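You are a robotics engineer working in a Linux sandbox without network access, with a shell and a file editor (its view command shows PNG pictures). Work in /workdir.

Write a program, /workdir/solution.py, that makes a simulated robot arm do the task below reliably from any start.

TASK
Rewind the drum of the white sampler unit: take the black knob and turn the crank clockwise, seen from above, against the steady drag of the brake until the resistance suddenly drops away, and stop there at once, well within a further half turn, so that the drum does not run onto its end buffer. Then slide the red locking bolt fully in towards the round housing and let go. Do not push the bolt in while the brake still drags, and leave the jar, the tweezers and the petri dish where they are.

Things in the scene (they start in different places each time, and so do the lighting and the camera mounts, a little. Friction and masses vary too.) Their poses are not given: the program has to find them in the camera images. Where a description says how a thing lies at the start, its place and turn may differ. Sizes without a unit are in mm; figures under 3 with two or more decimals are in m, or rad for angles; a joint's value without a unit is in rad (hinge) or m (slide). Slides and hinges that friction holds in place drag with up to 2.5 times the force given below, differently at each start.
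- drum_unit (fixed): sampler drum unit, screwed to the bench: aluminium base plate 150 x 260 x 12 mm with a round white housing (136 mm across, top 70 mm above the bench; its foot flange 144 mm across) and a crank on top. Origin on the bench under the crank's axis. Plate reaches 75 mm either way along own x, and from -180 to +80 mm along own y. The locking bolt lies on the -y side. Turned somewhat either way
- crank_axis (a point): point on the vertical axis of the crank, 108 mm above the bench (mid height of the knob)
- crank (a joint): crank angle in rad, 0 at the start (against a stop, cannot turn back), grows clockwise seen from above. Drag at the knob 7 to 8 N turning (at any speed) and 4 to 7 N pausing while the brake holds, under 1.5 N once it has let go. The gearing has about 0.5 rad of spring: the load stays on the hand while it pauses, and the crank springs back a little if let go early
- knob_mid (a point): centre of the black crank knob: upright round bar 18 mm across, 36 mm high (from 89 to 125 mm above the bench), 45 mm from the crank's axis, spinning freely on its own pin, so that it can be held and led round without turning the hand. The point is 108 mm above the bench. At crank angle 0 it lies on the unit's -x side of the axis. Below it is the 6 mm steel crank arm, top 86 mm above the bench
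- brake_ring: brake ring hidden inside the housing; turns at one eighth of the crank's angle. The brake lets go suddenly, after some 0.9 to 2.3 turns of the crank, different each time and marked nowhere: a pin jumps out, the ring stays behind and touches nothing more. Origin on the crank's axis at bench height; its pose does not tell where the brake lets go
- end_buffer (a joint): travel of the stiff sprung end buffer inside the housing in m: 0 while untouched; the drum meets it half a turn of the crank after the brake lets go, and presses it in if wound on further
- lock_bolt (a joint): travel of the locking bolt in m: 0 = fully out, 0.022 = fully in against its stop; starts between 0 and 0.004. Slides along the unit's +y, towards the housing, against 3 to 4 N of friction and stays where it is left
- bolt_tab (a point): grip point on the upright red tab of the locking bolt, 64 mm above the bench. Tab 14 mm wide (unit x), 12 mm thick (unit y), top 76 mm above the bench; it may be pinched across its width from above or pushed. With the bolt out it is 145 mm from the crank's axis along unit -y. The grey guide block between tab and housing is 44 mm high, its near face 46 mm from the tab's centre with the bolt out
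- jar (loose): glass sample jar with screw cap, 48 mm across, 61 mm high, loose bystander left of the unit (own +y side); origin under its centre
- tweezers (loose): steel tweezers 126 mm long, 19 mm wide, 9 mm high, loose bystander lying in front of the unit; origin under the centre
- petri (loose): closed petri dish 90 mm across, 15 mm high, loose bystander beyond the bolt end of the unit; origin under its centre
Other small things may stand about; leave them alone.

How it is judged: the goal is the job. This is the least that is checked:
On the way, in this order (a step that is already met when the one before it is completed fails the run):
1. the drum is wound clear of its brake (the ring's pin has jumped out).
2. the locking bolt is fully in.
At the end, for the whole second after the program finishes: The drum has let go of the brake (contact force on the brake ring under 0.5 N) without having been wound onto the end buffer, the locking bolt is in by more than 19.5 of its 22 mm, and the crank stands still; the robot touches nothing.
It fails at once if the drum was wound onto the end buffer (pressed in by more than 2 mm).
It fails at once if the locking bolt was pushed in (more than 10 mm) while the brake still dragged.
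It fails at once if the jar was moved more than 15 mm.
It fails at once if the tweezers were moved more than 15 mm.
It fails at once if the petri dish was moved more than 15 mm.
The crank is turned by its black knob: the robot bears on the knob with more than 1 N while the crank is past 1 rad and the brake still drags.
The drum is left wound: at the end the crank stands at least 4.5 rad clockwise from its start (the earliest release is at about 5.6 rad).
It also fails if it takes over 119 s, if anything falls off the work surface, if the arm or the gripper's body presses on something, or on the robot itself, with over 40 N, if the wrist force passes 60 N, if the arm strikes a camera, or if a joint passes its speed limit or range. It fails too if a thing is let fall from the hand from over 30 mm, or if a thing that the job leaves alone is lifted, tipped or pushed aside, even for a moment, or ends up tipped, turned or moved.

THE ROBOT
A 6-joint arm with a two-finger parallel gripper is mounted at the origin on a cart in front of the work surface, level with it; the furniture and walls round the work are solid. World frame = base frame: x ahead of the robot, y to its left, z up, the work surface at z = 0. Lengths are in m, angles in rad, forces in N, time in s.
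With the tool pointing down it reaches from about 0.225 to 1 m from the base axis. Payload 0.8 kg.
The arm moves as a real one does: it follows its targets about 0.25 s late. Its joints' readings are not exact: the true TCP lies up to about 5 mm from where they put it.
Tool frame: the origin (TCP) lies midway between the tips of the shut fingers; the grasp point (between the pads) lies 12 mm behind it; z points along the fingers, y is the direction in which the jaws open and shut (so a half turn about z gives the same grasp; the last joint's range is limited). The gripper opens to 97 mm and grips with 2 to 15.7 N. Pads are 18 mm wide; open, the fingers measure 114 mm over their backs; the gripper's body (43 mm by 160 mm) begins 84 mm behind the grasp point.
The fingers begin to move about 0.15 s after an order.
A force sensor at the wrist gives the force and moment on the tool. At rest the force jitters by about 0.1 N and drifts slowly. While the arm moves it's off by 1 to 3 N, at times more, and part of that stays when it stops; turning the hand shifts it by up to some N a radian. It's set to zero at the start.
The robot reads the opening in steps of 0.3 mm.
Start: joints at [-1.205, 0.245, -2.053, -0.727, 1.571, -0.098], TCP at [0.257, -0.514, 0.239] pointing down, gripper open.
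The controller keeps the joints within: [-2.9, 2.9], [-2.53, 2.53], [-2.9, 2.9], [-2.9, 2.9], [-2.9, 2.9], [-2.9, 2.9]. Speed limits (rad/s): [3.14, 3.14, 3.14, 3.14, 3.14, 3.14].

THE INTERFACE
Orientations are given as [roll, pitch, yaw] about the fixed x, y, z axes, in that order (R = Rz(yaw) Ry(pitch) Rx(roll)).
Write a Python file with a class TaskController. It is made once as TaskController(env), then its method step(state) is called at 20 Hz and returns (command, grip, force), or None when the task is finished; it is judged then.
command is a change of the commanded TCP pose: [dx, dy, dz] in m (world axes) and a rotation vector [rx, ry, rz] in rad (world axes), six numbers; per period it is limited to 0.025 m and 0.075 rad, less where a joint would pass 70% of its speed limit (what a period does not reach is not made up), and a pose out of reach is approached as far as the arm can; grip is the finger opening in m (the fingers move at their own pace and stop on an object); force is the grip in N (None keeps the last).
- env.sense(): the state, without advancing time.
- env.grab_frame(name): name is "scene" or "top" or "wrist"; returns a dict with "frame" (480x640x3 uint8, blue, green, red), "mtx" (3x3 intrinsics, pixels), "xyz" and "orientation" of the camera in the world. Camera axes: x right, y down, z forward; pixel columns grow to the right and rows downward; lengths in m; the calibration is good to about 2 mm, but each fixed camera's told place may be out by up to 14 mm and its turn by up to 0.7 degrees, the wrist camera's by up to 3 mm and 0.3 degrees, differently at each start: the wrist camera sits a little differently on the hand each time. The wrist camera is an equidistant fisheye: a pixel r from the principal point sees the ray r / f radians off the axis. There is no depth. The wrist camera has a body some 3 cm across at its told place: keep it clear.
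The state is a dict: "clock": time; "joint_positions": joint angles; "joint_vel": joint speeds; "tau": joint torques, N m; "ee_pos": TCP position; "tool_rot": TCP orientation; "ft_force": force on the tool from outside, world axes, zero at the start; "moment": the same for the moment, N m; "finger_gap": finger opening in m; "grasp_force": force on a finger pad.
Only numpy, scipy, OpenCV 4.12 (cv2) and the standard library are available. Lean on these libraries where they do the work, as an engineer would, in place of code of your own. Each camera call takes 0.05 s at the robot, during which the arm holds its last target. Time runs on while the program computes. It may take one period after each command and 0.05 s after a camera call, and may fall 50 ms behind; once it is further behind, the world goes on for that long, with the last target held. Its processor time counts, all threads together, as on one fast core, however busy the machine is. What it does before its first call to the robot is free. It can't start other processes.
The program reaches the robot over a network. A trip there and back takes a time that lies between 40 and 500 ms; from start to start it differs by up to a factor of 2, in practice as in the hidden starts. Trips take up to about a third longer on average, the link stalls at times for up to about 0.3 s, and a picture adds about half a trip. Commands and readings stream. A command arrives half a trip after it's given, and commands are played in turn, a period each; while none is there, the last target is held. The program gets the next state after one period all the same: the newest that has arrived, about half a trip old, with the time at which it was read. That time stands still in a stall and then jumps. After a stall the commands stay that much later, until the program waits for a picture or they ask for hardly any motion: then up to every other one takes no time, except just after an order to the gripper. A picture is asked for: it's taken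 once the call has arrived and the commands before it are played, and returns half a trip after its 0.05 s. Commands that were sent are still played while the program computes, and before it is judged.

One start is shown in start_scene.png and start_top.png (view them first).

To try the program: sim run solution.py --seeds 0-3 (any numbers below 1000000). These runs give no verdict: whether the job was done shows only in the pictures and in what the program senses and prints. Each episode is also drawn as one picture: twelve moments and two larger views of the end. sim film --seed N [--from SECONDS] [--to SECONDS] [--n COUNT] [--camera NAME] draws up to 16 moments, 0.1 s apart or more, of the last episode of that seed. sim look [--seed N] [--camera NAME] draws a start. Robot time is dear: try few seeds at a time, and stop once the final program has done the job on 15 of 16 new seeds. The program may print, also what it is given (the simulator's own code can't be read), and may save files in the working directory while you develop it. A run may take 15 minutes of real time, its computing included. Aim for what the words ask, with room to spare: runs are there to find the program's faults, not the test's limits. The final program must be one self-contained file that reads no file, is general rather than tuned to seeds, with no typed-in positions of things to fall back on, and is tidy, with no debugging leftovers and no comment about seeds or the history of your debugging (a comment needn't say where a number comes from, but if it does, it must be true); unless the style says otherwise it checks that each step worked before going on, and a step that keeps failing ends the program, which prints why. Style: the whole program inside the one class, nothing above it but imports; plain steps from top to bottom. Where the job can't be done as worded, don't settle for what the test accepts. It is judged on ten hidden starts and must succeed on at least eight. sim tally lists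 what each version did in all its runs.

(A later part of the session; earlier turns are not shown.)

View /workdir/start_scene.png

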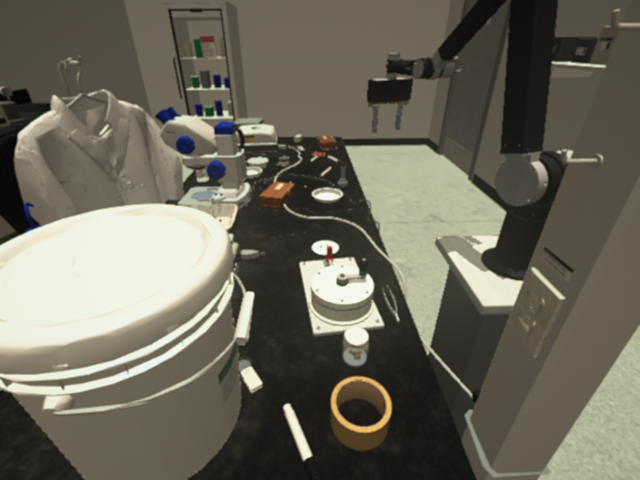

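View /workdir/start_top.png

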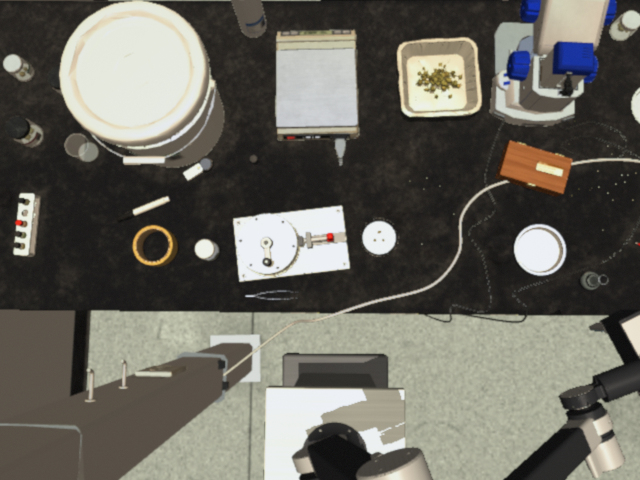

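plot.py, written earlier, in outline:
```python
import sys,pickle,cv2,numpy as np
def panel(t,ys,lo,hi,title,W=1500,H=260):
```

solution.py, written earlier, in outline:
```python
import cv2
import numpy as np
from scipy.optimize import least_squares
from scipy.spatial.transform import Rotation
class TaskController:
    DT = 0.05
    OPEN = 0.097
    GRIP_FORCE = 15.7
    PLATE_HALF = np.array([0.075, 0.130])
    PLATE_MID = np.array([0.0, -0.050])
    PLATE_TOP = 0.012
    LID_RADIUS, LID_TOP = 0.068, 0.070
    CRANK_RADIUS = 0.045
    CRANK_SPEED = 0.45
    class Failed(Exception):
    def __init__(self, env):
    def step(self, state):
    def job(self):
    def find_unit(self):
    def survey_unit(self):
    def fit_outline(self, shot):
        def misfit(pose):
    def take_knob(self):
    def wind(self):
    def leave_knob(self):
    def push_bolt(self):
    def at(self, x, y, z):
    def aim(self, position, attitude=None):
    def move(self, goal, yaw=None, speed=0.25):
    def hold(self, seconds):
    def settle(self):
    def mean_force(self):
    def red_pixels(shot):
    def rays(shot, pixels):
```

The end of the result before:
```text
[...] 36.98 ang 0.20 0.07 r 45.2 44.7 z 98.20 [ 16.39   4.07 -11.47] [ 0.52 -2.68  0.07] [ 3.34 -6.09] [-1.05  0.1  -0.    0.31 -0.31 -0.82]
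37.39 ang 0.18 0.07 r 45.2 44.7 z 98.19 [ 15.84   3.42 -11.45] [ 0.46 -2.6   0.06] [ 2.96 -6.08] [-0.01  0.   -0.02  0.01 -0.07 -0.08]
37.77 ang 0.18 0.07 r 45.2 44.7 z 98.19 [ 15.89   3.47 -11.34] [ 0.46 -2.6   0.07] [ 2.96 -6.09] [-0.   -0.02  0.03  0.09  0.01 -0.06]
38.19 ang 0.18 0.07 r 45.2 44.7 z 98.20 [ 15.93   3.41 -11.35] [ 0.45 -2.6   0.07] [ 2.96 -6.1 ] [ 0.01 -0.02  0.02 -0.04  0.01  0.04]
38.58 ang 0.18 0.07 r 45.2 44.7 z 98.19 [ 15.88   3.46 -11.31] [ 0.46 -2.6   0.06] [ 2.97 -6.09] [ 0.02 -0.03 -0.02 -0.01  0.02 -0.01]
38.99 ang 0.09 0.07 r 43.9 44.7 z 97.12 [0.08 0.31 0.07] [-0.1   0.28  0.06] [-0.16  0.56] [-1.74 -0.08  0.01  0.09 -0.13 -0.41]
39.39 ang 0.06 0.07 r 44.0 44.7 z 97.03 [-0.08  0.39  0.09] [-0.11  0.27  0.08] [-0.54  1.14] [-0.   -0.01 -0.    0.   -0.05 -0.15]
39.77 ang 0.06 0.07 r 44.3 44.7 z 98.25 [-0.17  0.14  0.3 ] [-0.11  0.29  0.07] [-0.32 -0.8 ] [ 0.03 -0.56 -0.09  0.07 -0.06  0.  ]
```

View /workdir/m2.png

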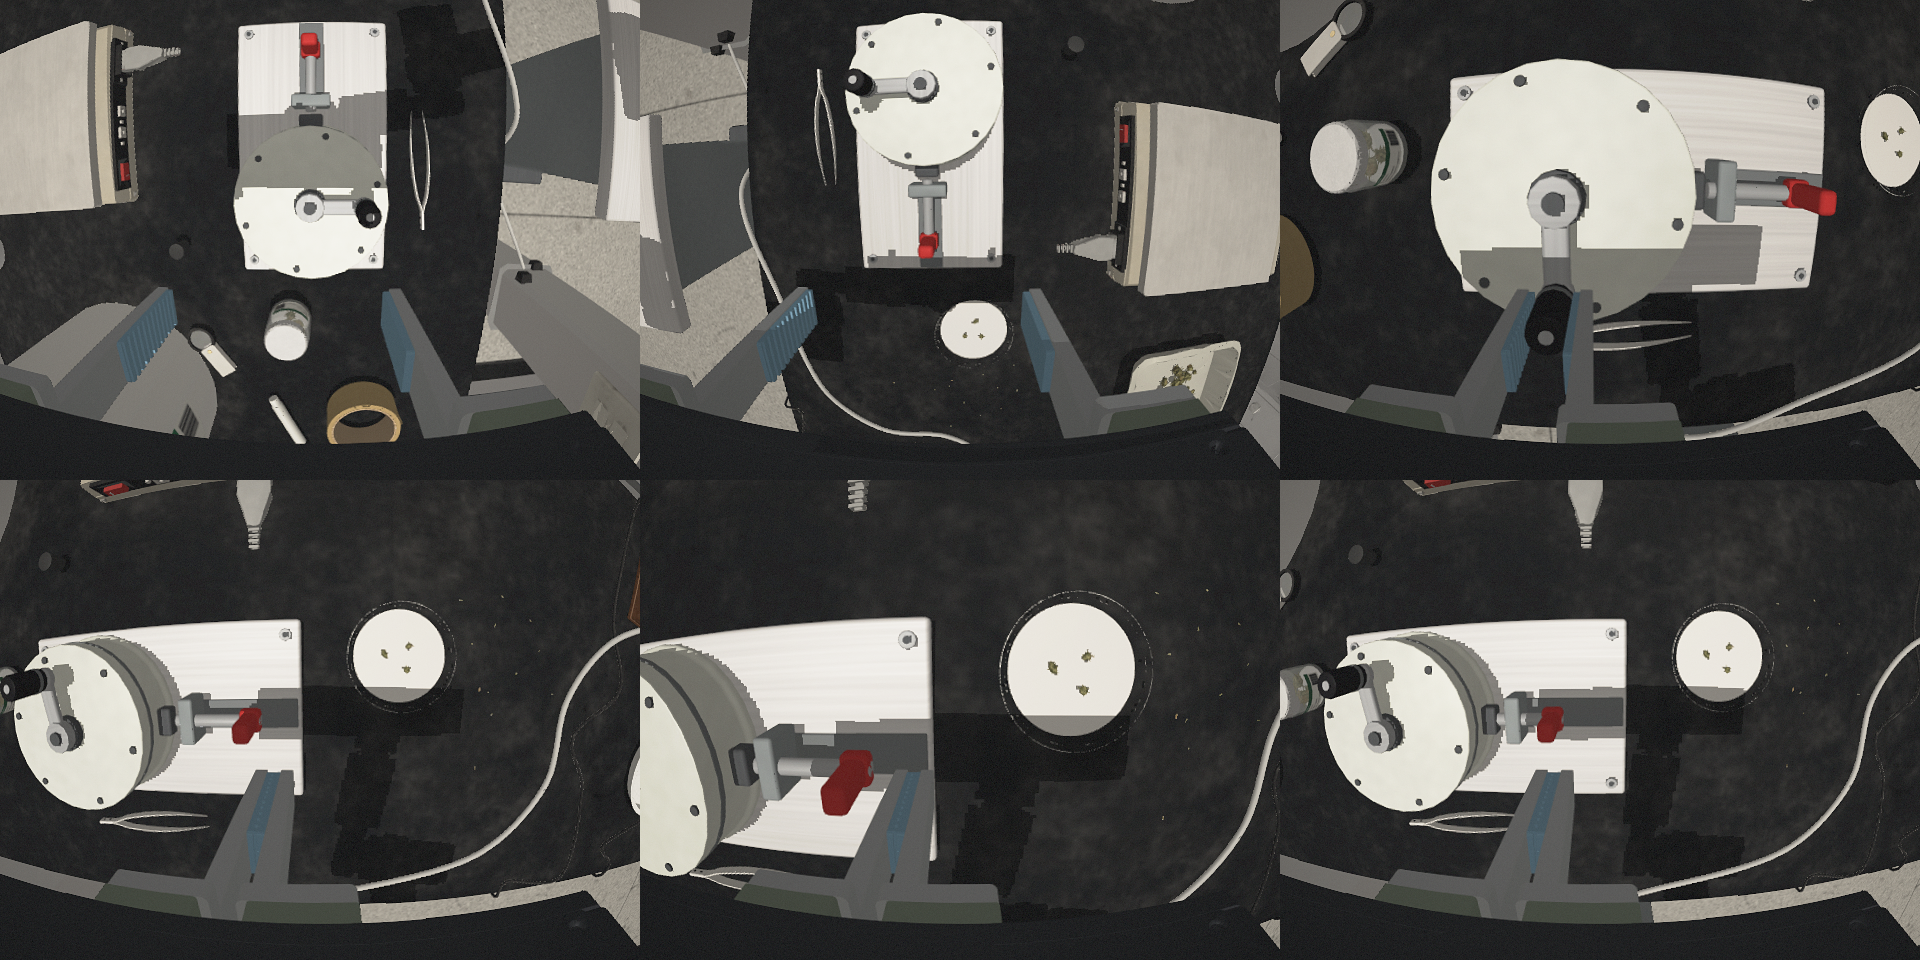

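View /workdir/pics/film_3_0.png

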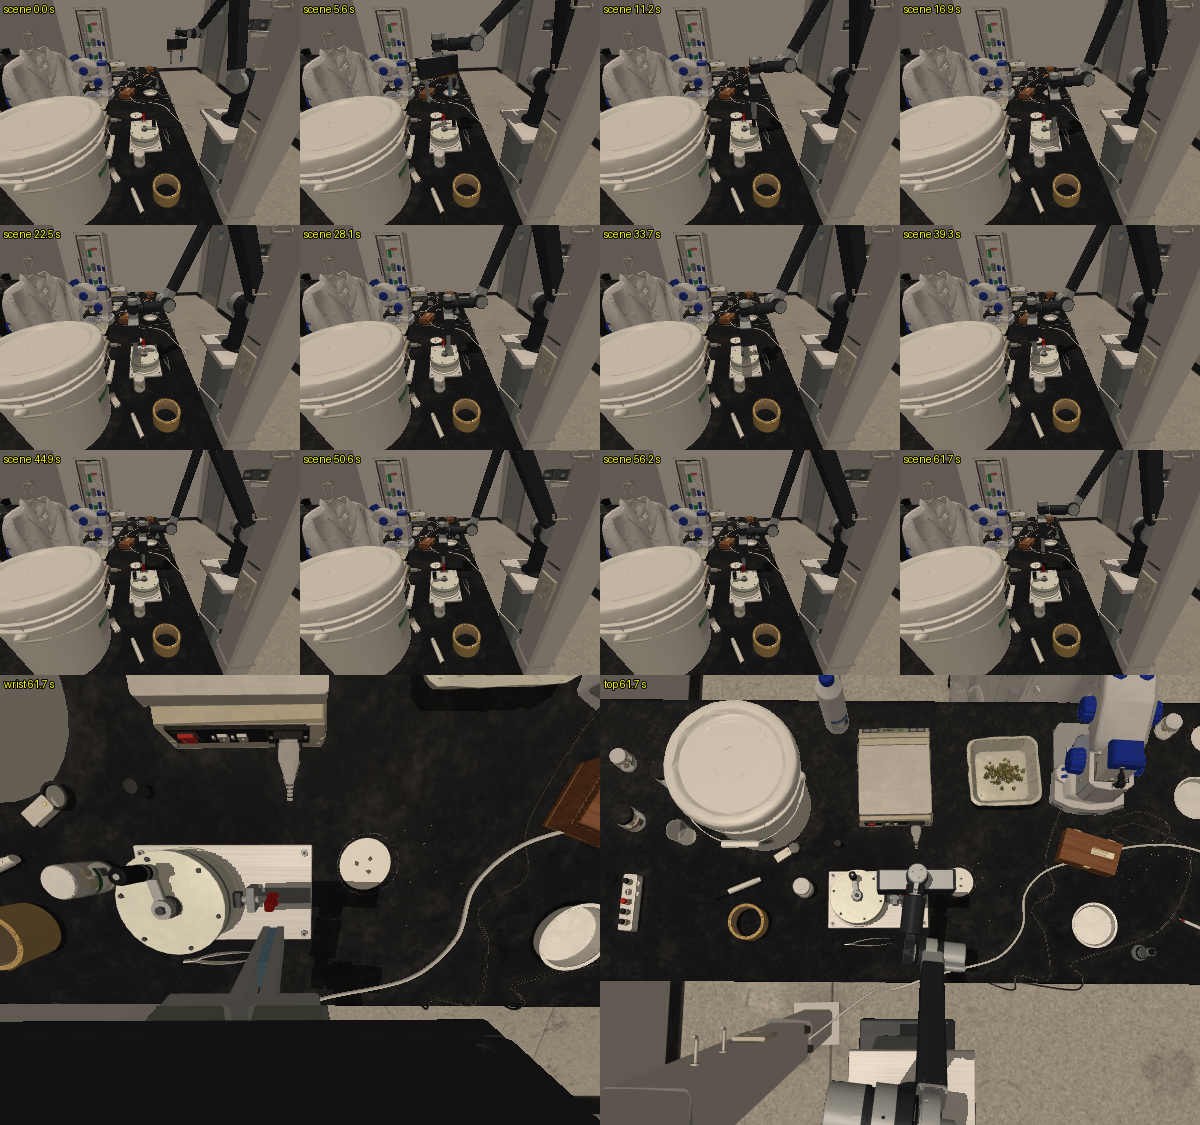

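```bash
cd /workdir; cat > solution.py <<'E'
import cv2
import numpy as np
from scipy.optimize import least_squares
from scipy.spatial.transform import Rotation


class TaskController:
    """Winds the sampler drum clear of its brake, then pushes the locking bolt in.

    Each step of the job is a generator that yields one motion command per period.
    Lengths are in m; points on the unit are given in its own frame (see `at`).
    """

    PERIOD = 0.05
    GRIP_FORCE = 15.7
    ATTEMPTS = 3

    PLATE_HALF = np.array([0.075, 0.130])
    PLATE_MID = np.array([0.0, -0.050])
    PLATE_TOP = 0.012
    LID_RADIUS, LID_TOP = 0.068, 0.070
    CRANK_RADIUS, KNOB_WIDTH = 0.045, 0.018
    TAB_OUT, TAB_IN, TAB_HEIGHT = -0.145, -0.123, 0.064

    CAMERA_HEIGHT = 0.385
    CLEAR_HEIGHT = 0.155      # fingertips pass over the knob
    KNOB_HEIGHT = 0.099       # pads on the knob, fingertips above the crank arm
    PUSH_HEIGHT = 0.058       # fingertips behind the tab

    CRANK_SPEED = 0.42        # rad/s
    MAX_LEAD = 0.7            # rad by which the target may lead the hand
    MAX_WIND = 2.3 * 2 * np.pi + 1.2
    RADIAL_GIVE = 8e-5        # m/s per N
    VERTICAL_GIVE = 4e-5      # m/s per N
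    BOLT_SPEED = 0.004        # m/s
    BOLT_FORCE = 15.0         # N, well above the bolt's friction

    class Failed(Exception):
        """A step of the job cannot be completed."""

    def __init__(self, env):
        self.env = env
        self.state = env.sense()
        self.target = np.array(self.state["ee_pos"])
        self.attitude = Rotation.from_euler("xyz", self.state["tool_rot"])
        self.grip = self.state["finger_gap"]
        self.zero = np.zeros(3)
        self.origin, self.yaw = None, None
        self.camera_in_hand = None
        self.steps = self.job()

    def step(self, state):
        self.state = state
        command = next(self.steps, None)
        return None if command is None else (command, self.grip, self.GRIP_FORCE)

    # ---- The job ----

    def job(self):
        try:
            yield from self.retry(self.find_unit, "the top camera does not show the drum unit")
            yield from self.retry(self.survey_unit, "the wrist camera cannot fix the unit's place")
            yield from self.retry(self.take_knob, "the knob cannot be gripped")
            yield from self.wind()
            yield from self.leave_knob()
            yield from self.retry(self.push_bolt, "the bolt does not go fully in")
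            print("Done: the drum is wound clear of its brake and the bolt is in.")
        except self.Failed as why:
            print("Stopped:", why)

    def retry(self, action, complaint):
        for _ in range(self.ATTEMPTS):
            if (yield from action()):
                return
        raise self.Failed(complaint)

    def find_unit(self):
        """Rough pose from above: a bright rectangle of the plate's size with a red tab on it."""
        yield from self.hold(self.PERIOD)
        shot = self.look("top")
        red = self.red_pixels(shot)
        for outline in self.bright_outlines(shot, neck=9):
            points = self.meet(shot, self.rays(shot, outline[:, 0]), self.PLATE_TOP)
            box = cv2.minAreaRect(points.astype(np.float32))
            if np.abs(np.sort(box[1]) - 2 * self.PLATE_HALF).max() > 0.02:
                continue
            hull = cv2.convexHull(outline)
            tab = [p for p in red.tolist() if cv2.pointPolygonTest(hull, p, False) > 0]
            if len(tab) < 5:
                continue
            tab = self.meet(shot, self.rays(shot, np.array(tab)), self.TAB_HEIGHT).mean(axis=0)
            along = max(np.diff(cv2.boxPoints(box)[:3], axis=0), key=np.linalg.norm)
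            along = along / np.linalg.norm(along) * np.sign(along @ (box[0] - tab))
            self.origin = np.r_[box[0] - self.PLATE_MID[1] * along, 0.0]
            self.yaw = float(np.arctan2(-along[0], along[1]))
            return True
        return False

    def survey_unit(self):
        """Exact pose from two wrist views half a turn apart, so that the camera's sideways error cancels."""
        shot = self.look("wrist")
        self.camera_in_hand = self.attitude.inv().apply(shot["xyz"] - self.target)
        poses = []
        for turn in (-np.pi / 2, np.pi / 2):
            shot = yield from self.view_from(self.at(*self.PLATE_MID, self.CAMERA_HEIGHT), self.yaw + turn)
            pose = self.fit_outline(shot)
            if pose is None:
                return False
            poses.append(pose)
        if np.any(np.abs(poses[0] - poses[1]) > [0.015, 0.015, 0.008, 0.04]):
            return False
        pose = np.mean(poses, axis=0)
        self.origin, self.yaw = pose[:3], pose[3]
        return True

    def take_knob(self):
        self.grip = 0.05
        above = self.at(-self.CRANK_RADIUS, 0, self.CLEAR_HEIGHT)
        yield from self.move(above, self.yaw)
        if (yield from self.lower_to(self.at(-self.CRANK_RADIUS, 0, self.KNOB_HEIGHT))):
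            self.grip = 0.0
            yield from self.wait_until(lambda: self.state["finger_gap"] < self.KNOB_WIDTH + 0.003)
            yield from self.hold(0.5)
            if self.holds_knob():
                return True
            self.grip = 0.05
            yield from self.hold(1.0)
        yield from self.move(above, speed=0.08)
        return False

    def wind(self):
        """Lead the knob round clockwise, giving way to side forces, until the drag drops."""
        centre = self.at(0, 0, self.KNOB_HEIGHT)
        start = self.yaw + np.pi
        lead, turned, speed = 0.0, 0.0, 0.0     # angles of the target and of the hand
        give = np.zeros(2)                      # radial, vertical
        angles, drags = [], []
        deadline = self.state["clock"] + 1.5 * self.MAX_WIND / self.CRANK_SPEED
        while True:
            offset = self.state["ee_pos"] - centre
            bearing = np.arctan2(offset[1], offset[0])
            turned += (start - bearing - turned + np.pi) % (2 * np.pi) - np.pi
            radial, drag, vertical = Rotation.from_euler("z", -bearing).apply(self.force())
            if not self.holds_knob():
                raise self.Failed("the knob slipped out of the fingers")
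            if not angles or turned > angles[-1] + 0.01:
                angles.append(turned)
                drags.append(drag)
                if self.drag_dropped(np.array(angles), np.array(drags)):
                    return
            if drag > 25 or np.linalg.norm(self.force()) > 45:
                raise self.Failed("the crank is jammed")
            if turned > self.MAX_WIND or self.state["clock"] > deadline:
                raise self.Failed("the brake did not let go")

            give += np.array([self.RADIAL_GIVE * radial, self.VERTICAL_GIVE * vertical]) * self.PERIOD
            give = np.clip(give, -0.005, 0.005)
            speed = min(speed + 0.4 * self.PERIOD, self.CRANK_SPEED)
            lead = min(lead + speed * self.PERIOD, max(lead, turned + self.MAX_LEAD))
            spoke = [self.CRANK_RADIUS + give[0], 0, give[1]]
            yield self.aim(centre + Rotation.from_euler("z", start - lead).apply(spoke))

    @staticmethod
    def drag_dropped(angles, drags):
        """True once the drag has stayed low over a short arc; a mere pause covers no arc."""
        back = angles[-1] - angles
        earlier = drags[(back > 0.3) & (back < 2.0)]
        if angles[-1] < 4.5 or len(earlier) == 0:
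            return False
        recent = drags[-max(4, np.sum(back < 0.1)):]
        return np.percentile(recent, 75) < max(np.median(earlier) - 4.3, 2.5)

    def leave_knob(self):
        """Take the strain off the knob, let go, and confirm that the crank was not pushing back."""
        yield from self.hold(1.2)
        yield from self.move(np.array(self.state["ee_pos"]))
        yield from self.hold(0.8)
        holding = yield from self.mean_force()
        self.grip = self.KNOB_WIDTH + 0.018
        if not (yield from self.wait_until(lambda: self.state["finger_gap"] > self.grip - 0.002)):
            raise self.Failed("the fingers do not open")
        free = yield from self.mean_force()
        offset = self.target - self.origin
        drag = Rotation.from_euler("z", -np.arctan2(offset[1], offset[0])).apply(holding - free)[1]
        yield from self.move(self.target + [0, 0, self.CLEAR_HEIGHT - self.KNOB_HEIGHT], speed=0.06)
        if drag > 3.0:
            raise self.Failed("the brake still drags, so the bolt is left out")

    def push_bolt(self):
        """Push the tab to its stop with the shut fingers, back off, and check it in a picture."""
        behind = self.TAB_OUT - 0.027
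        yield from self.move(self.at(0, behind, self.CLEAR_HEIGHT), self.yaw)
        self.grip = 0.0
        if not (yield from self.wait_until(lambda: self.state["finger_gap"] < 0.002)):
            return False
        if (yield from self.lower_to(self.at(0, behind, self.PUSH_HEIGHT))):
            inward = self.at(0, 1, 0) - self.origin
            for y in np.arange(behind, self.TAB_IN + 0.003, self.BOLT_SPEED * self.PERIOD):
                if -self.force() @ inward > self.BOLT_FORCE:
                    break
                yield self.aim(self.at(0, y, self.PUSH_HEIGHT))
            yield from self.hold(0.5)
            yield from self.move(self.target - 0.02 * inward, speed=0.03)
        yield from self.move(self.target + [0, 0, self.CLEAR_HEIGHT - self.PUSH_HEIGHT], speed=0.12)
        shot = yield from self.view_from(self.at(0, self.TAB_IN, self.CAMERA_HEIGHT), self.yaw)
        return self.tab_shortfall(shot) < 0.002

    # ---- Motion and touch ----

    def at(self, x, y, z):
        """World position of a point given in the unit's frame."""
        return self.origin + Rotation.from_euler("z", self.yaw).apply([x, y, z])

    def aim(self, position, attitude=None):
        """The command that takes the target to this pose."""
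        attitude = self.attitude if attitude is None else attitude
        command = np.r_[position - self.target, (attitude * self.attitude.inv()).as_rotvec()]
        self.target, self.attitude = position, attitude
        return command

    def move(self, goal, yaw=None, speed=0.25):
        """Smooth straight move that ends with the tool pointing down."""
        start = self.target
        start_angles = self.attitude.as_euler("xyz")
        goal_angles = [np.copysign(np.pi, start_angles[0]), 0.0, start_angles[2] if yaw is None else yaw]
        turn = goal_angles - start_angles
        duration = max(np.linalg.norm(goal - start) / speed, abs(turn[2]) / 0.9, 0.4)
        for u in np.linspace(0, 1, int(duration / self.PERIOD) + 2)[1:]:
            u = u * u * (3 - 2 * u)
            yield self.aim(start + u * (goal - start), Rotation.from_euler("xyz", start_angles + u * turn))

    def lower_to(self, goal):
        """Go down to the goal and zero the force there; False if the fingers land on something."""
        yield from self.settle()
        self.zero = yield from self.mean_force()
        for command in self.move(goal, speed=0.03):
            yield command
            if self.force()[2] > 8:
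                return False
        yield from self.wait_until(self.arrived)
        if self.force()[2] > 8:
            return False
        self.zero = yield from self.mean_force()
        return True

    def hold(self, seconds):
        for _ in range(round(seconds / self.PERIOD)):
            yield np.zeros(6)

    def wait_until(self, condition, seconds=3.0):
        for command in self.hold(seconds):
            yield command
            if condition():
                return True
        return False

    def arrived(self):
        near = np.linalg.norm(self.state["ee_pos"] - self.target) < 0.004
        return near and np.abs(self.state["joint_vel"]).max() < 0.008

    def settle(self):
        if not (yield from self.wait_until(self.arrived, 4.0)):
            raise self.Failed("the arm did not reach its target")

    def force(self):
        return self.state["ft_force"] - self.zero

    def mean_force(self):
        readings = []
        for command in self.hold(0.4):
            yield command
            readings.append(self.state["ft_force"])
        return np.mean(readings, axis=0)

    def holds_knob(self):
        return abs(self.state["finger_gap"] - self.KNOB_WIDTH) < 0.004

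    # ---- Sight ----

    def look(self, camera):
        return dict(self.env.grab_frame(camera), fisheye=camera == "wrist")

    def view_from(self, place, yaw):
        """Bring the wrist camera to this place and take a picture."""
        offset = Rotation.from_euler("xyz", [np.pi, 0, yaw]).apply(self.camera_in_hand)
        yield from self.move(place - offset, yaw)
        yield from self.settle()
        return self.look("wrist")

    def fit_outline(self, shot):
        """Pose [x, y, z, yaw] that lays plate and lid on the bright outline; None if they do not fit."""
        outlines = self.bright_outlines(shot, neck=3)
        if not outlines:
            return None
        rays = self.rays(shot, np.vstack(outlines)[:, 0])
        rays = rays[rays[:, 2] < -0.5]

        def misfit(pose):
            axes = Rotation.from_euler("z", pose[3]).as_matrix()[:2, :2]
            plate = (self.meet(shot, rays, pose[2] + self.PLATE_TOP) - pose[:2]) @ axes
            lid = self.meet(shot, rays, pose[2] + self.LID_TOP) - pose[:2]
            return np.minimum((np.abs(plate - self.PLATE_MID) - self.PLATE_HALF).max(axis=1),
                              np.linalg.norm(lid, axis=1) - self.LID_RADIUS)

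        pose = np.r_[self.origin, self.yaw]
        for band in (0.035, 0.010, 0.003):
            rays = rays[np.abs(misfit(pose)) < band]
            if len(rays) < 400:
                return None
            pose = least_squares(misfit, pose, loss="cauchy", f_scale=band / 5, x_scale=[1, 1, 1, 10]).x
        return pose if np.median(np.abs(misfit(pose))) < 0.001 else None

    def tab_shortfall(self, shot):
        """How far the tab is from fully in, measured against the plate in a picture from straight above it."""
        pose = self.fit_outline(shot)
        red = self.red_pixels(shot)
        if pose is None or len(red) == 0:
            return np.inf
        points = self.meet(shot, self.rays(shot, red), pose[2] + self.TAB_HEIGHT) - pose[:2]
        x, y = (points @ Rotation.from_euler("z", pose[3]).as_matrix()[:2, :2]).T
        y = y[(np.abs(x) < 0.02) & (np.abs(y - self.TAB_IN) < 0.04)]
        return self.TAB_IN - y.mean() if len(y) > 50 else np.inf

    @staticmethod
    def bright_outlines(shot, neck):
        """Outlines of what stands out from the dark bench, cut apart where narrower than `neck` pixels."""
        grey = cv2.cvtColor(shot["frame"], cv2.COLOR_BGR2GRAY)
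        split = cv2.threshold(grey, 0, 255, cv2.THRESH_OTSU)[0]
        level = (split + np.median(grey[grey <= split])) / 2 + 10     # low enough to keep shaded white
        kernel = cv2.getStructuringElement(cv2.MORPH_ELLIPSE, (neck, neck))
        mask = cv2.morphologyEx((grey > level).astype(np.uint8), cv2.MORPH_OPEN, kernel)
        outlines = cv2.findContours(mask, cv2.RETR_LIST, cv2.CHAIN_APPROX_NONE)[0]
        return [outline for outline in outlines if cv2.contourArea(outline, oriented=True) < -3000]

    @staticmethod
    def red_pixels(shot):
        blue, green, red = cv2.split(shot["frame"].astype(np.float32))
        return np.argwhere((red > 50) & (red > 2 * np.maximum(blue, green)))[:, ::-1]

    @staticmethod
    def rays(shot, pixels):
        """World directions in which these pixels look."""
        plane = (pixels - shot["mtx"][:2, 2]) / np.diag(shot["mtx"])[:2]
        radius = np.linalg.norm(plane, axis=1, keepdims=True)
        if shot["fisheye"]:
            local = np.c_[plane * np.sinc(radius / np.pi), np.cos(radius)]
        else:
            local = np.c_[plane, np.ones_like(radius)]
        return Rotation.from_euler("xyz", shot["orientation"]).apply(local)

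    @staticmethod
    def meet(shot, rays, height):
        """Where the rays cross the level plane at this height."""
        return shot["xyz"][:2] + rays[:, :2] * (height - shot["xyz"][2]) / rays[:, 2:]
E
cat > off.py <<'E'
import cv2,pickle,numpy as np,time
from solution import TaskController as T
np.set_printoptions(precision=1,suppress=True)
log,pics,o,yaw=pickle.load(open('data/r_69598.pkl','rb'))
class E:
    def sense(s): return log[0][0]
    def grab_frame(s,n): return s.f
e=E(); c=T(e)
for fn in ['start_top.png']+[f'pics/look_{i}.png' for i in range(1,17) if i!=4]:
    e.f=dict(pics[0],frame=cv2.imread(fn)); c.origin=None; list(c.find_unit()); print(fn,c.origin*1e3 if c.origin is not None else None,c.yaw)
for f in [pics[1],pics[2],pics[4],pics[6]]:
  f=dict(f,fisheye=True); R=[]
  t=time.time()
  for k in range(30):
    c.origin=o+np.r_[np.random.uniform(-.03,.03,2),.007]; c.yaw=yaw+np.random.uniform(-.05,.05)
    r=c.fit_outline(f); R.append(r if r is not None else [np.nan]*4)
  R=np.array(R)*1e3; c.origin,c.yaw=o,yaw; print(np.nanmean(R,0),np.nanstd(R,0),np.isnan(R[:,0]).sum(),(time.time()-t)/30,c.tab_shortfall(f))
E
python3 off.py
```

```text
start_top.png [503.4 154.7   0. ] 0.11405603919141365
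pics/look_1.png [606.  107.4   0. ] 0.1799611554154271
pics/look_2.png [542.  120.6   0. ] 0.4233610832328786
pics/look_3.png [584.2  98.1   0. ] -0.07814029365741097
pics/look_5.png [578.4  47.1   0. ] -0.13240834857967357
pics/look_6.png [577.1 156.2   0. ] -0.08637903624865867
pics/look_7.png [626.2 131.7   0. ] 0.04519001940588436
pics/look_8.png [589.4 116.5   0. ] -0.06894444746144184
pics/look_9.png [570.  109.8   0. ] 0.23337327130619376
pics/look_10.png [569.   16.1   0. ] 0.30955367184937466
pics/look_11.png [541.3 115.6   0. ] -0.10789387096354217
pics/look_12.png [546.9  72.3   0. ] 0.006232004515976227
pics/look_13.png [525.4 187.9   0. ] -0.03864470921667715
pics/look_14.png [541.3 153.5   0. ] -0.11124739151547919
pics/look_15.png [488.6  87.7   0. ] 0.4793951900582743
pics/look_16.png [558.8 193.2   0. ] -0.031094463472702814
[531.6 141.8  -5.9  12.9] [0. 0. 0. 0.] 0 0.026979335149129233 0.017742768536071707
[531.8 136.8  -6.4  14.1] [0. 0. 0. 0.] 0 0.028293744723002116 0.017999817492174636
[529.5 139.   -3.2  13.7] [0.  0.  0.1 0. ] 0 0.0234972874323527 0.022482222465255608
[529.3 139.2  -4.1  13.5] [0. 0. 0. 0.] 0 0.023023160298665364 0.002310905854985418
```

```bash
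cd /workdir; cat >> wrap.txt <<'E'
    def tab_shortfall(s, shot):
        r=super().tab_shortfall(shot); print('shortfall mm %.1f'%(r*1e3)); return r
    def fit_outline(s, shot):
        r=super().fit_outline(shot); print('fit', None if r is None else np.round(r*1e3,1)); return r
E
cat solution.py wrap.txt > dev.py; sim run dev.py --seeds 0-2 | tee out.txt; python3 plot.py $(grep -o 'data/r_.*pkl' out.txt)
```

View /workdir/m.png

```text
seed 0: ran (66.29 s)
  peaks (forces smoothed over 0.04 s; joint_speed as a share of its limit): {'wrist_N': 28.75, 'joint_speed': 0.48}
  printed:
    fit [531.5 141.7  -6.   13.6]
    fit [532.1 136.8  -6.9  11.7]
    fit [529.3 139.4  -5.6  13. ]
    shortfall mm 0.7
    Done: the drum is wound clear of its brake and the bolt is in.
    data/r_69598.pkl
seed 1: ran (71.17 s)
  peaks (forces smoothed over 0.04 s; joint_speed as a share of its limit): {'wrist_N': 29.13, 'joint_speed': 0.47}
  printed:
    fit [568.6  83.5  -6.8 164.2]
    fit [565.6  78.5  -6.5 163.4]
    fit [564.5  83.5  -6.6 162.1]
    shortfall mm 1.3
    Done: the drum is wound clear of its brake and the bolt is in.
    data/r_68418.pkl
seed 2: ran (77.95 s)
  peaks (forces smoothed over 0.04 s; joint_speed as a share of its limit): {'wrist_N': 33.62, 'joint_speed': 0.47}
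  printed:
    fit [513.4 109.3  -7.6 394. ]
    fit [518.7 104.9  -7.6 393.3]
    fit [514.2 105.1  -8.1 391.7]
    shortfall mm 0.4
    Done: the drum is wound clear of its brake and the bolt is in.
    data/r_01269.pkl
seed 0 drawn, picture: /workdir/pics/film_6_0.png
seed 1 drawn, picture: /workdir/pics/film_6_1.png
seed 2 drawn, picture: /workdir/pics/film_6_2.png
3 run
```

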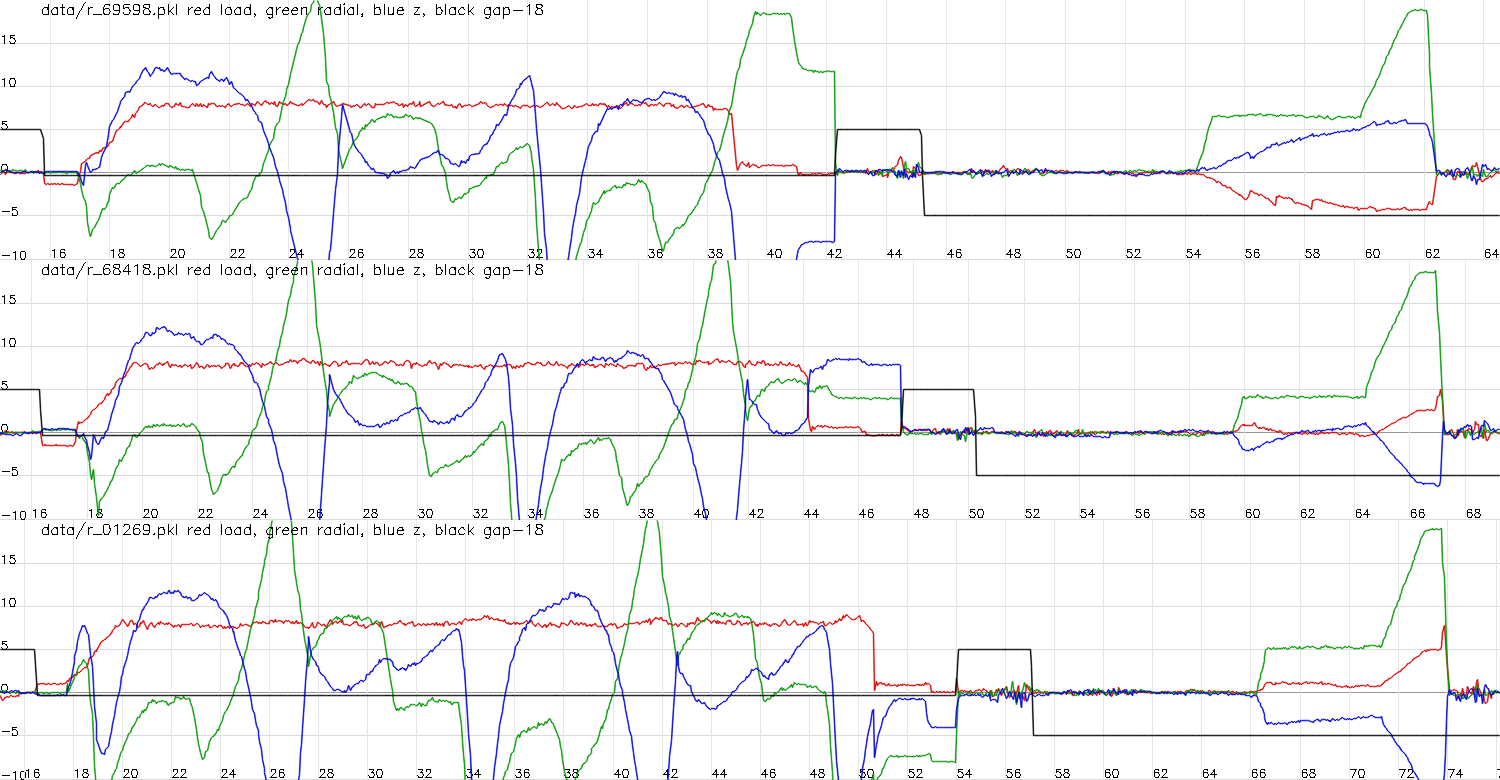

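```bash
cd /workdir; cat > off2.py <<'E'
import cv2,pickle,numpy as np,glob
from solution import TaskController as T
from scipy.spatial.transform import Rotation as Rot
from scipy.optimize import least_squares
np.set_printoptions(precision=1,suppress=True,linewidth=150)
def sel(f,pose):
    r=T.rays(f,np.vstack(T.bright_outlines(f,3))[:,0]); r=r[r[:,2]<-.5]
    return r[abs(mis(f,r,pose)[0])<.005]
def mis(f,r,p):
    ax=Rot.from_euler('z',p[3]).as_matrix()[:2,:2]
    a=(np.abs((T.meet(f,r,p[2]+.012)-p[:2])@ax-T.PLATE_MID)-T.PLATE_HALF); b=np.linalg.norm(T.meet(f,r,p[2]+.07)-p[:2],axis=1)-.068
    return np.minimum(a.max(1),b),np.where(b<a.max(1),2,a.argmax(1))
def joint(P,o,yaw):
    P=[dict(f,fisheye=True) for f in P]; R=[sel(f,np.r_[o,yaw]) for f in P]
    def res(q):
        out=[]
        for f,r in zip(P,R):
            g=dict(f,xyz=f['xyz']+Rot.from_euler('z',f['orientation'][2]).apply([q[4],q[5],0]))
            m,k=mis(g,r,q); out.append(m+np.where(k==2,q[7],q[6])*f['xyz'][2]/.385)
        return np.concatenate(out)
    q=least_squares(res,np.r_[o,yaw,0,0,0,0],loss='cauchy',f_scale=.0005).x
    print(q*1e3,np.median(abs(res(q)))*1e3)
log,p=pickle.load(open('data/p_69598.pkl','rb')); joint(p[1:],[.532,.139,-.006],.013)
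for fn in glob.glob('data/r_*'):
    log,pics,o,yaw=pickle.load(open(fn,'rb')); joint(pics[2:],o,yaw)
cv2.imwrite('m2.png',cv2.resize(pics[-1]['frame'][60:330,120:480],None,fx=4,fy=4,interpolation=0))
E
python3 off2.py
cat > stat.py <<'E'
import sys
from plot import load,np
for fn in sys.argv[1:]:
    D=load(fn); t,p,F,o,yaw,log=[D[k] for k in 't p F o yaw log'.split()]
    w=np.array([i for i,l in enumerate(log) if 'wind' in l[2]]); lv=np.array([i for i,l in enumerate(log) if 'leave_knob' in l[2]]); b=np.array([i for i,l in enumerate(log) if 'push_bolt' in l[2]])
    s=np.r_[w,lv]; d=(p-o)[s]; be=np.unwrap(np.arctan2(d[:,1],d[:,0])); a=be[0]-be; r=np.hypot(d[:,0],d[:,1])*1e3
    drag=-np.sin(be)*F[s,0]+np.cos(be)*F[s,1]; k=np.where((a>2)&(drag<4))[0][0]; on=drag[(a>1)][:k-np.argmax(a>1)-3]
    e=np.array([-np.sin(yaw),np.cos(yaw),0]); push=-F[b]@e; low=(p[b,2]-o[2]<.064); y=(p[b]-o)@e*1e3
    print(fn[7:12],'rel %.2f over %.2f | drag %.1f..%.1f after %.1f | r %.1f..%.1f z %.1f..%.1f | Fmax %.0f gapmin %.1f | stop y %.1f push %.0f | oz %.1f T %.0f'%(a[k],a.max()-a[k],on.min(),on.max(),np.median(drag[k+2:k+15]),r[:len(w)].min(),r[:len(w)].max(),d[:len(w),2].min()*1e3,d[:len(w),2].max()*1e3,np.linalg.norm(F[s],axis=1).max(),D['gap'][w].min()*1e3,y[low].max(),push[low].max(),o[2]*1e3,t[-1]))
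E
mv stat.py st.py; python3 st.py data/r_*
```

View /workdir/m2.png

```text
[532.2 139.   -4.3  13.2  -0.5   2.7   0.7   0.2] 0.3070717548253471
[567.1  81.1  -4.1 163.1   2.    2.3   0.8   0.4] 0.2966510758287105
[516.4 107.1  -4.9 392.6  -1.6   2.9   0.9   0.5] 0.27929887414399684
[531.9 139.1  -3.6  12.8  -0.2   2.6   0.8   0.4] 0.31437801012621197
01269 rel 13.55 over 0.35 | drag 7.3..9.0 after 0.9 | r 42.8..47.0 z 99.1..100.5 | Fmax 34 gapmin 17.7 | stop y -138.2 push 19 | oz -7.6 T 76
68418 rel 10.91 over 0.44 | drag 7.0..8.6 after 0.7 | r 43.8..45.5 z 99.2..100.3 | Fmax 30 gapmin 17.7 | stop y -137.4 push 19 | oz -6.6 T 69
69598 rel 8.82 over 0.40 | drag 6.8..8.5 after 0.9 | r 44.3..45.3 z 99.1..100.2 | Fmax 29 gapmin 17.7 | stop y -137.6 push 19 | oz -6.4 T 65
```

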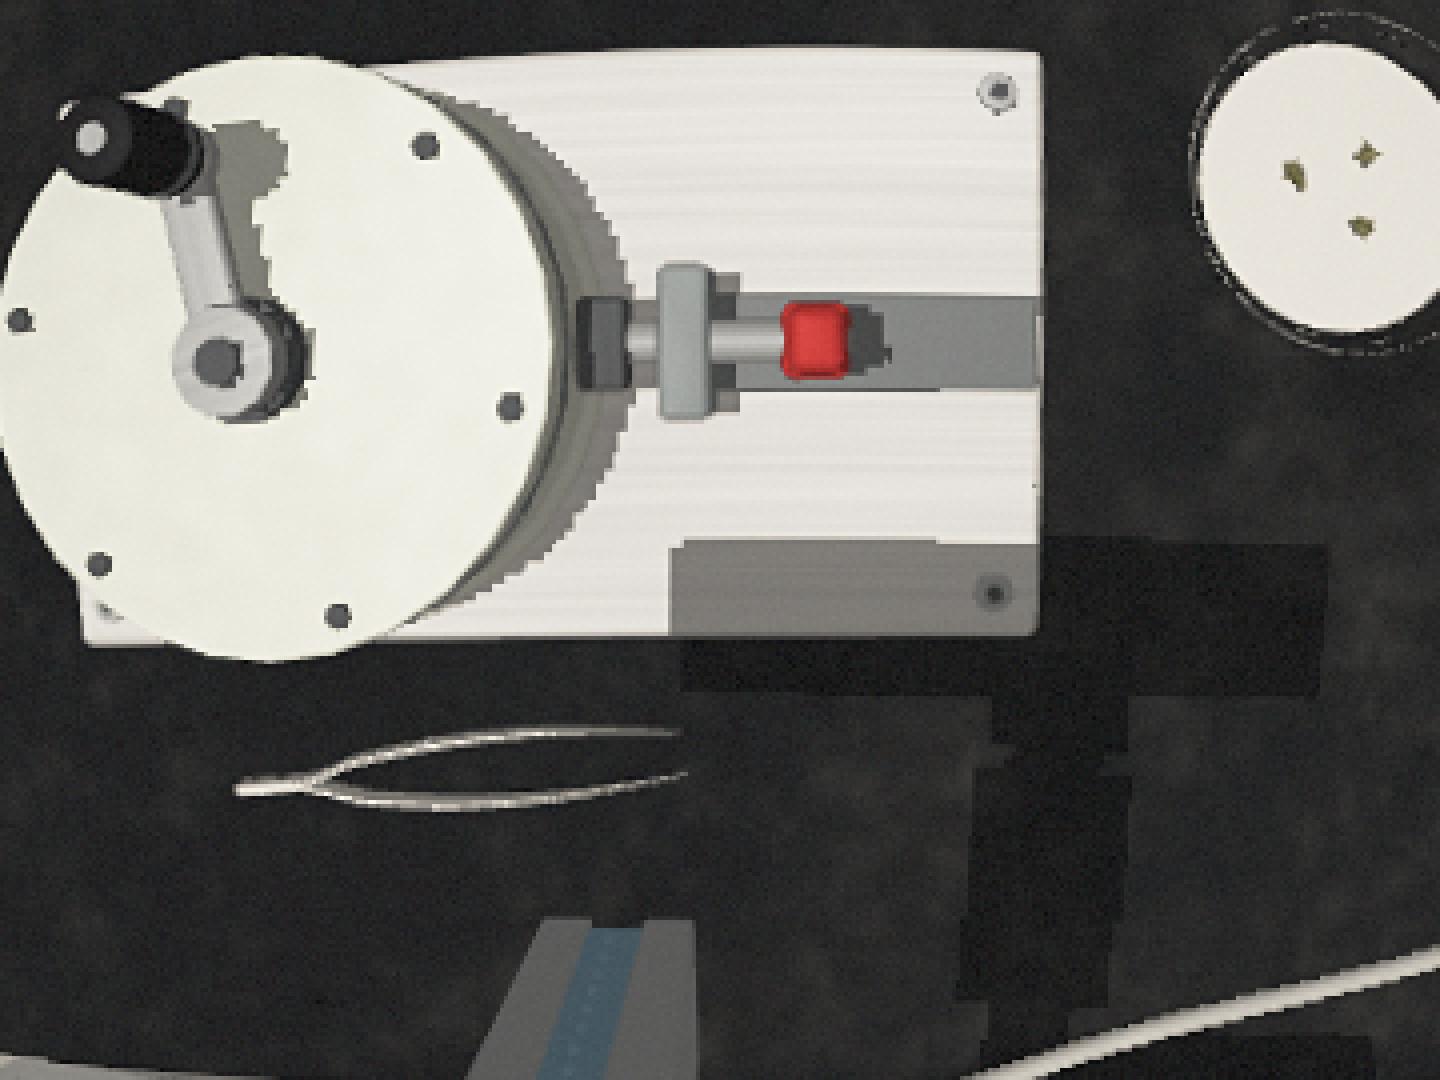

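```bash
cd /workdir; python3 - <<'E'
s=open('solution.py').read()
def R(a,b):
    global s
    assert s.count(a)==1,a
    s=s.replace(a,b)
R('''    ATTEMPTS = 3
''','''    ATTEMPTS = 3
    LAST_ATTEMPT = 95.0       # s; an attempt begun later would overrun the time allowed
''')
R('''    CAMERA_HEIGHT = 0.385
''','''    EDGE_INSET = 0.0007       # a traced outline runs this far inside the true edge
    CAMERA_HEIGHT = 0.385
''')
R('KNOB_HEIGHT = 0.099 ','KNOB_HEIGHT = 0.100 ')
R('''    RADIAL_GIVE = 8e-5        # m/s per N
    VERTICAL_GIVE = 4e-5      # m/s per N
''','''    RADIUS_GIVE = 4e-5        # m/s per N
    CENTRE_GIVE = 3e-5        # m/s per N
''')
R('''        for _ in range(self.ATTEMPTS):
            if (yield from action()):
                return
''','''        for _ in range(self.ATTEMPTS):
            if (yield from action()):
                return
            if self.state["clock"] > self.LAST_ATTEMPT:
                break
''')
R('''        give = np.zeros(2)                      # radial, vertical
''','''        shift, stretch = np.zeros(3), 0.0       # give of the circle's centre and radius
''')
R('''            radial, drag, vertical = Rotation.from_euler("z", -bearing).apply(self.force())
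''','''            crank_axes = Rotation.from_euler("z", bearing)
            radial, drag, vertical = crank_axes.inv().apply(self.force())
''')
R('''            give += np.array([self.RADIAL_GIVE * radial, self.VERTICAL_GIVE * vertical]) * self.PERIOD
            give = np.clip(give, -0.005, 0.005)
''','''            side_force = crank_axes.apply([radial, 0, vertical])
            shift = np.clip(shift + self.CENTRE_GIVE * side_force * self.PERIOD, -0.006, 0.006)
            stretch = np.clip(stretch + self.RADIUS_GIVE * radial * self.PERIOD, -0.003, 0.003)
''')
R('''            spoke = [self.CRANK_RADIUS + give[0], 0, give[1]]
            yield self.aim(centre + Rotation.from_euler("z", start - lead).apply(spoke))
''','''            spoke = Rotation.from_euler("z", start - lead).apply([self.CRANK_RADIUS + stretch, 0, 0])
            yield self.aim(centre + shift + spoke)
''')
R('''            return np.minimum((np.abs(plate - self.PLATE_MID) - self.PLATE_HALF).max(axis=1),
                              np.linalg.norm(lid, axis=1) - self.LID_RADIUS)
''','''            return self.EDGE_INSET + np.minimum((np.abs(plate - self.PLATE_MID) - self.PLATE_HALF).max(axis=1),
                                                np.linalg.norm(lid, axis=1) - self.LID_RADIUS)
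''')
open('solution.py','w').write(s)
E
cat solution.py wrap.txt > dev.py; sim run dev.py --seeds 20-23 | tee out.txt; F=$(grep -o 'data/r_.*pkl' out.txt); python3 plot.py $F; python3 st.py $F
```

View /workdir/m.png

```text
seed 20: ran (74.49 s)
  peaks (forces smoothed over 0.04 s; joint_speed as a share of its limit): {'wrist_N': 23.6, 'joint_speed': 0.5}
  printed:
    fit [ 541.7   43.    -3.1 -285.9]
    fit [ 541.    40.3   -4.1 -284.8]
    fit [ 540.    41.9   -2.8 -286.4]
    shortfall mm 0.7
    Done: the drum is wound clear of its brake and the bolt is in.
    data/r_78401.pkl
seed 21: ran (76.68 s)
  peaks (forces smoothed over 0.04 s; joint_speed as a share of its limit): {'wrist_N': 27.33, 'joint_speed': 0.46}
  printed:
    fit [ 575.3   37.1   -3.6 -289.1]
    fit [ 577.7   37.3   -4.4 -289. ]
    fit [ 576.4   36.2   -4.2 -288.7]
    shortfall mm -0.2
    Done: the drum is wound clear of its brake and the bolt is in.
    data/r_99440.pkl
seed 22: ran (59.37 s)
  peaks (forces smoothed over 0.04 s; joint_speed as a share of its limit): {'wrist_N': 24.43, 'joint_speed': 0.48}
  printed:
    fit [518.7 148.   -5.  144.6]
    fit [520.4 146.   -5.5 144.7]
    fit [518.2 146.1  -5.  144. ]
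    shortfall mm -0.1
    Done: the drum is wound clear of its brake and the bolt is in.
    data/r_82232.pkl
seed 23: ran (76.11 s)
  peaks (forces smoothed over 0.04 s; joint_speed as a share of its limit): {'wrist_N': 26.35, 'joint_speed': 0.48}
  printed:
    fit [555.5 133.4  -2.5   9.4]
    fit [558.  129.1  -2.2   9.8]
    fit [554.8 130.2  -2.4   9.6]
    shortfall mm -0.0
    Done: the drum is wound clear of its brake and the bolt is in.
    data/r_33379.pkl
seed 20 drawn, picture: /workdir/pics/film_10_20.png
seed 21 drawn, picture: /workdir/pics/film_10_21.png
seed 22 drawn, picture: /workdir/pics/film_10_22.png
seed 23 drawn, picture: /workdir/pics/film_10_23.png
4 run
78401 rel 11.86 over 0.42 | drag 6.9..8.5 after 1.0 | r 44.6..45.5 z 100.1..101.1 | Fmax 23 gapmin 17.7 | stop y -136.9 push 20 | oz -3.6 T 73
99440 rel 13.52 over 0.46 | drag 7.1..8.6 after 0.5 | r 44.6..45.5 z 100.1..101.2 | Fmax 27 gapmin 17.7 | stop y -137.0 push 19 | oz -4.0 T 75
82232 rel 6.14 over 0.32 | drag 7.1..8.6 after 0.9 | r 44.3..45.4 z 100.1..101.0 | Fmax 25 gapmin 17.7 | stop y -137.6 push 19 | oz -5.2 T 58
33379 rel 12.58 over 0.41 | drag 6.9..8.5 after 0.7 | r 44.3..45.2 z 100.1..101.1 | Fmax 27 gapmin 17.7 | stop y -137.3 push 19 | oz -2.4 T 74
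```

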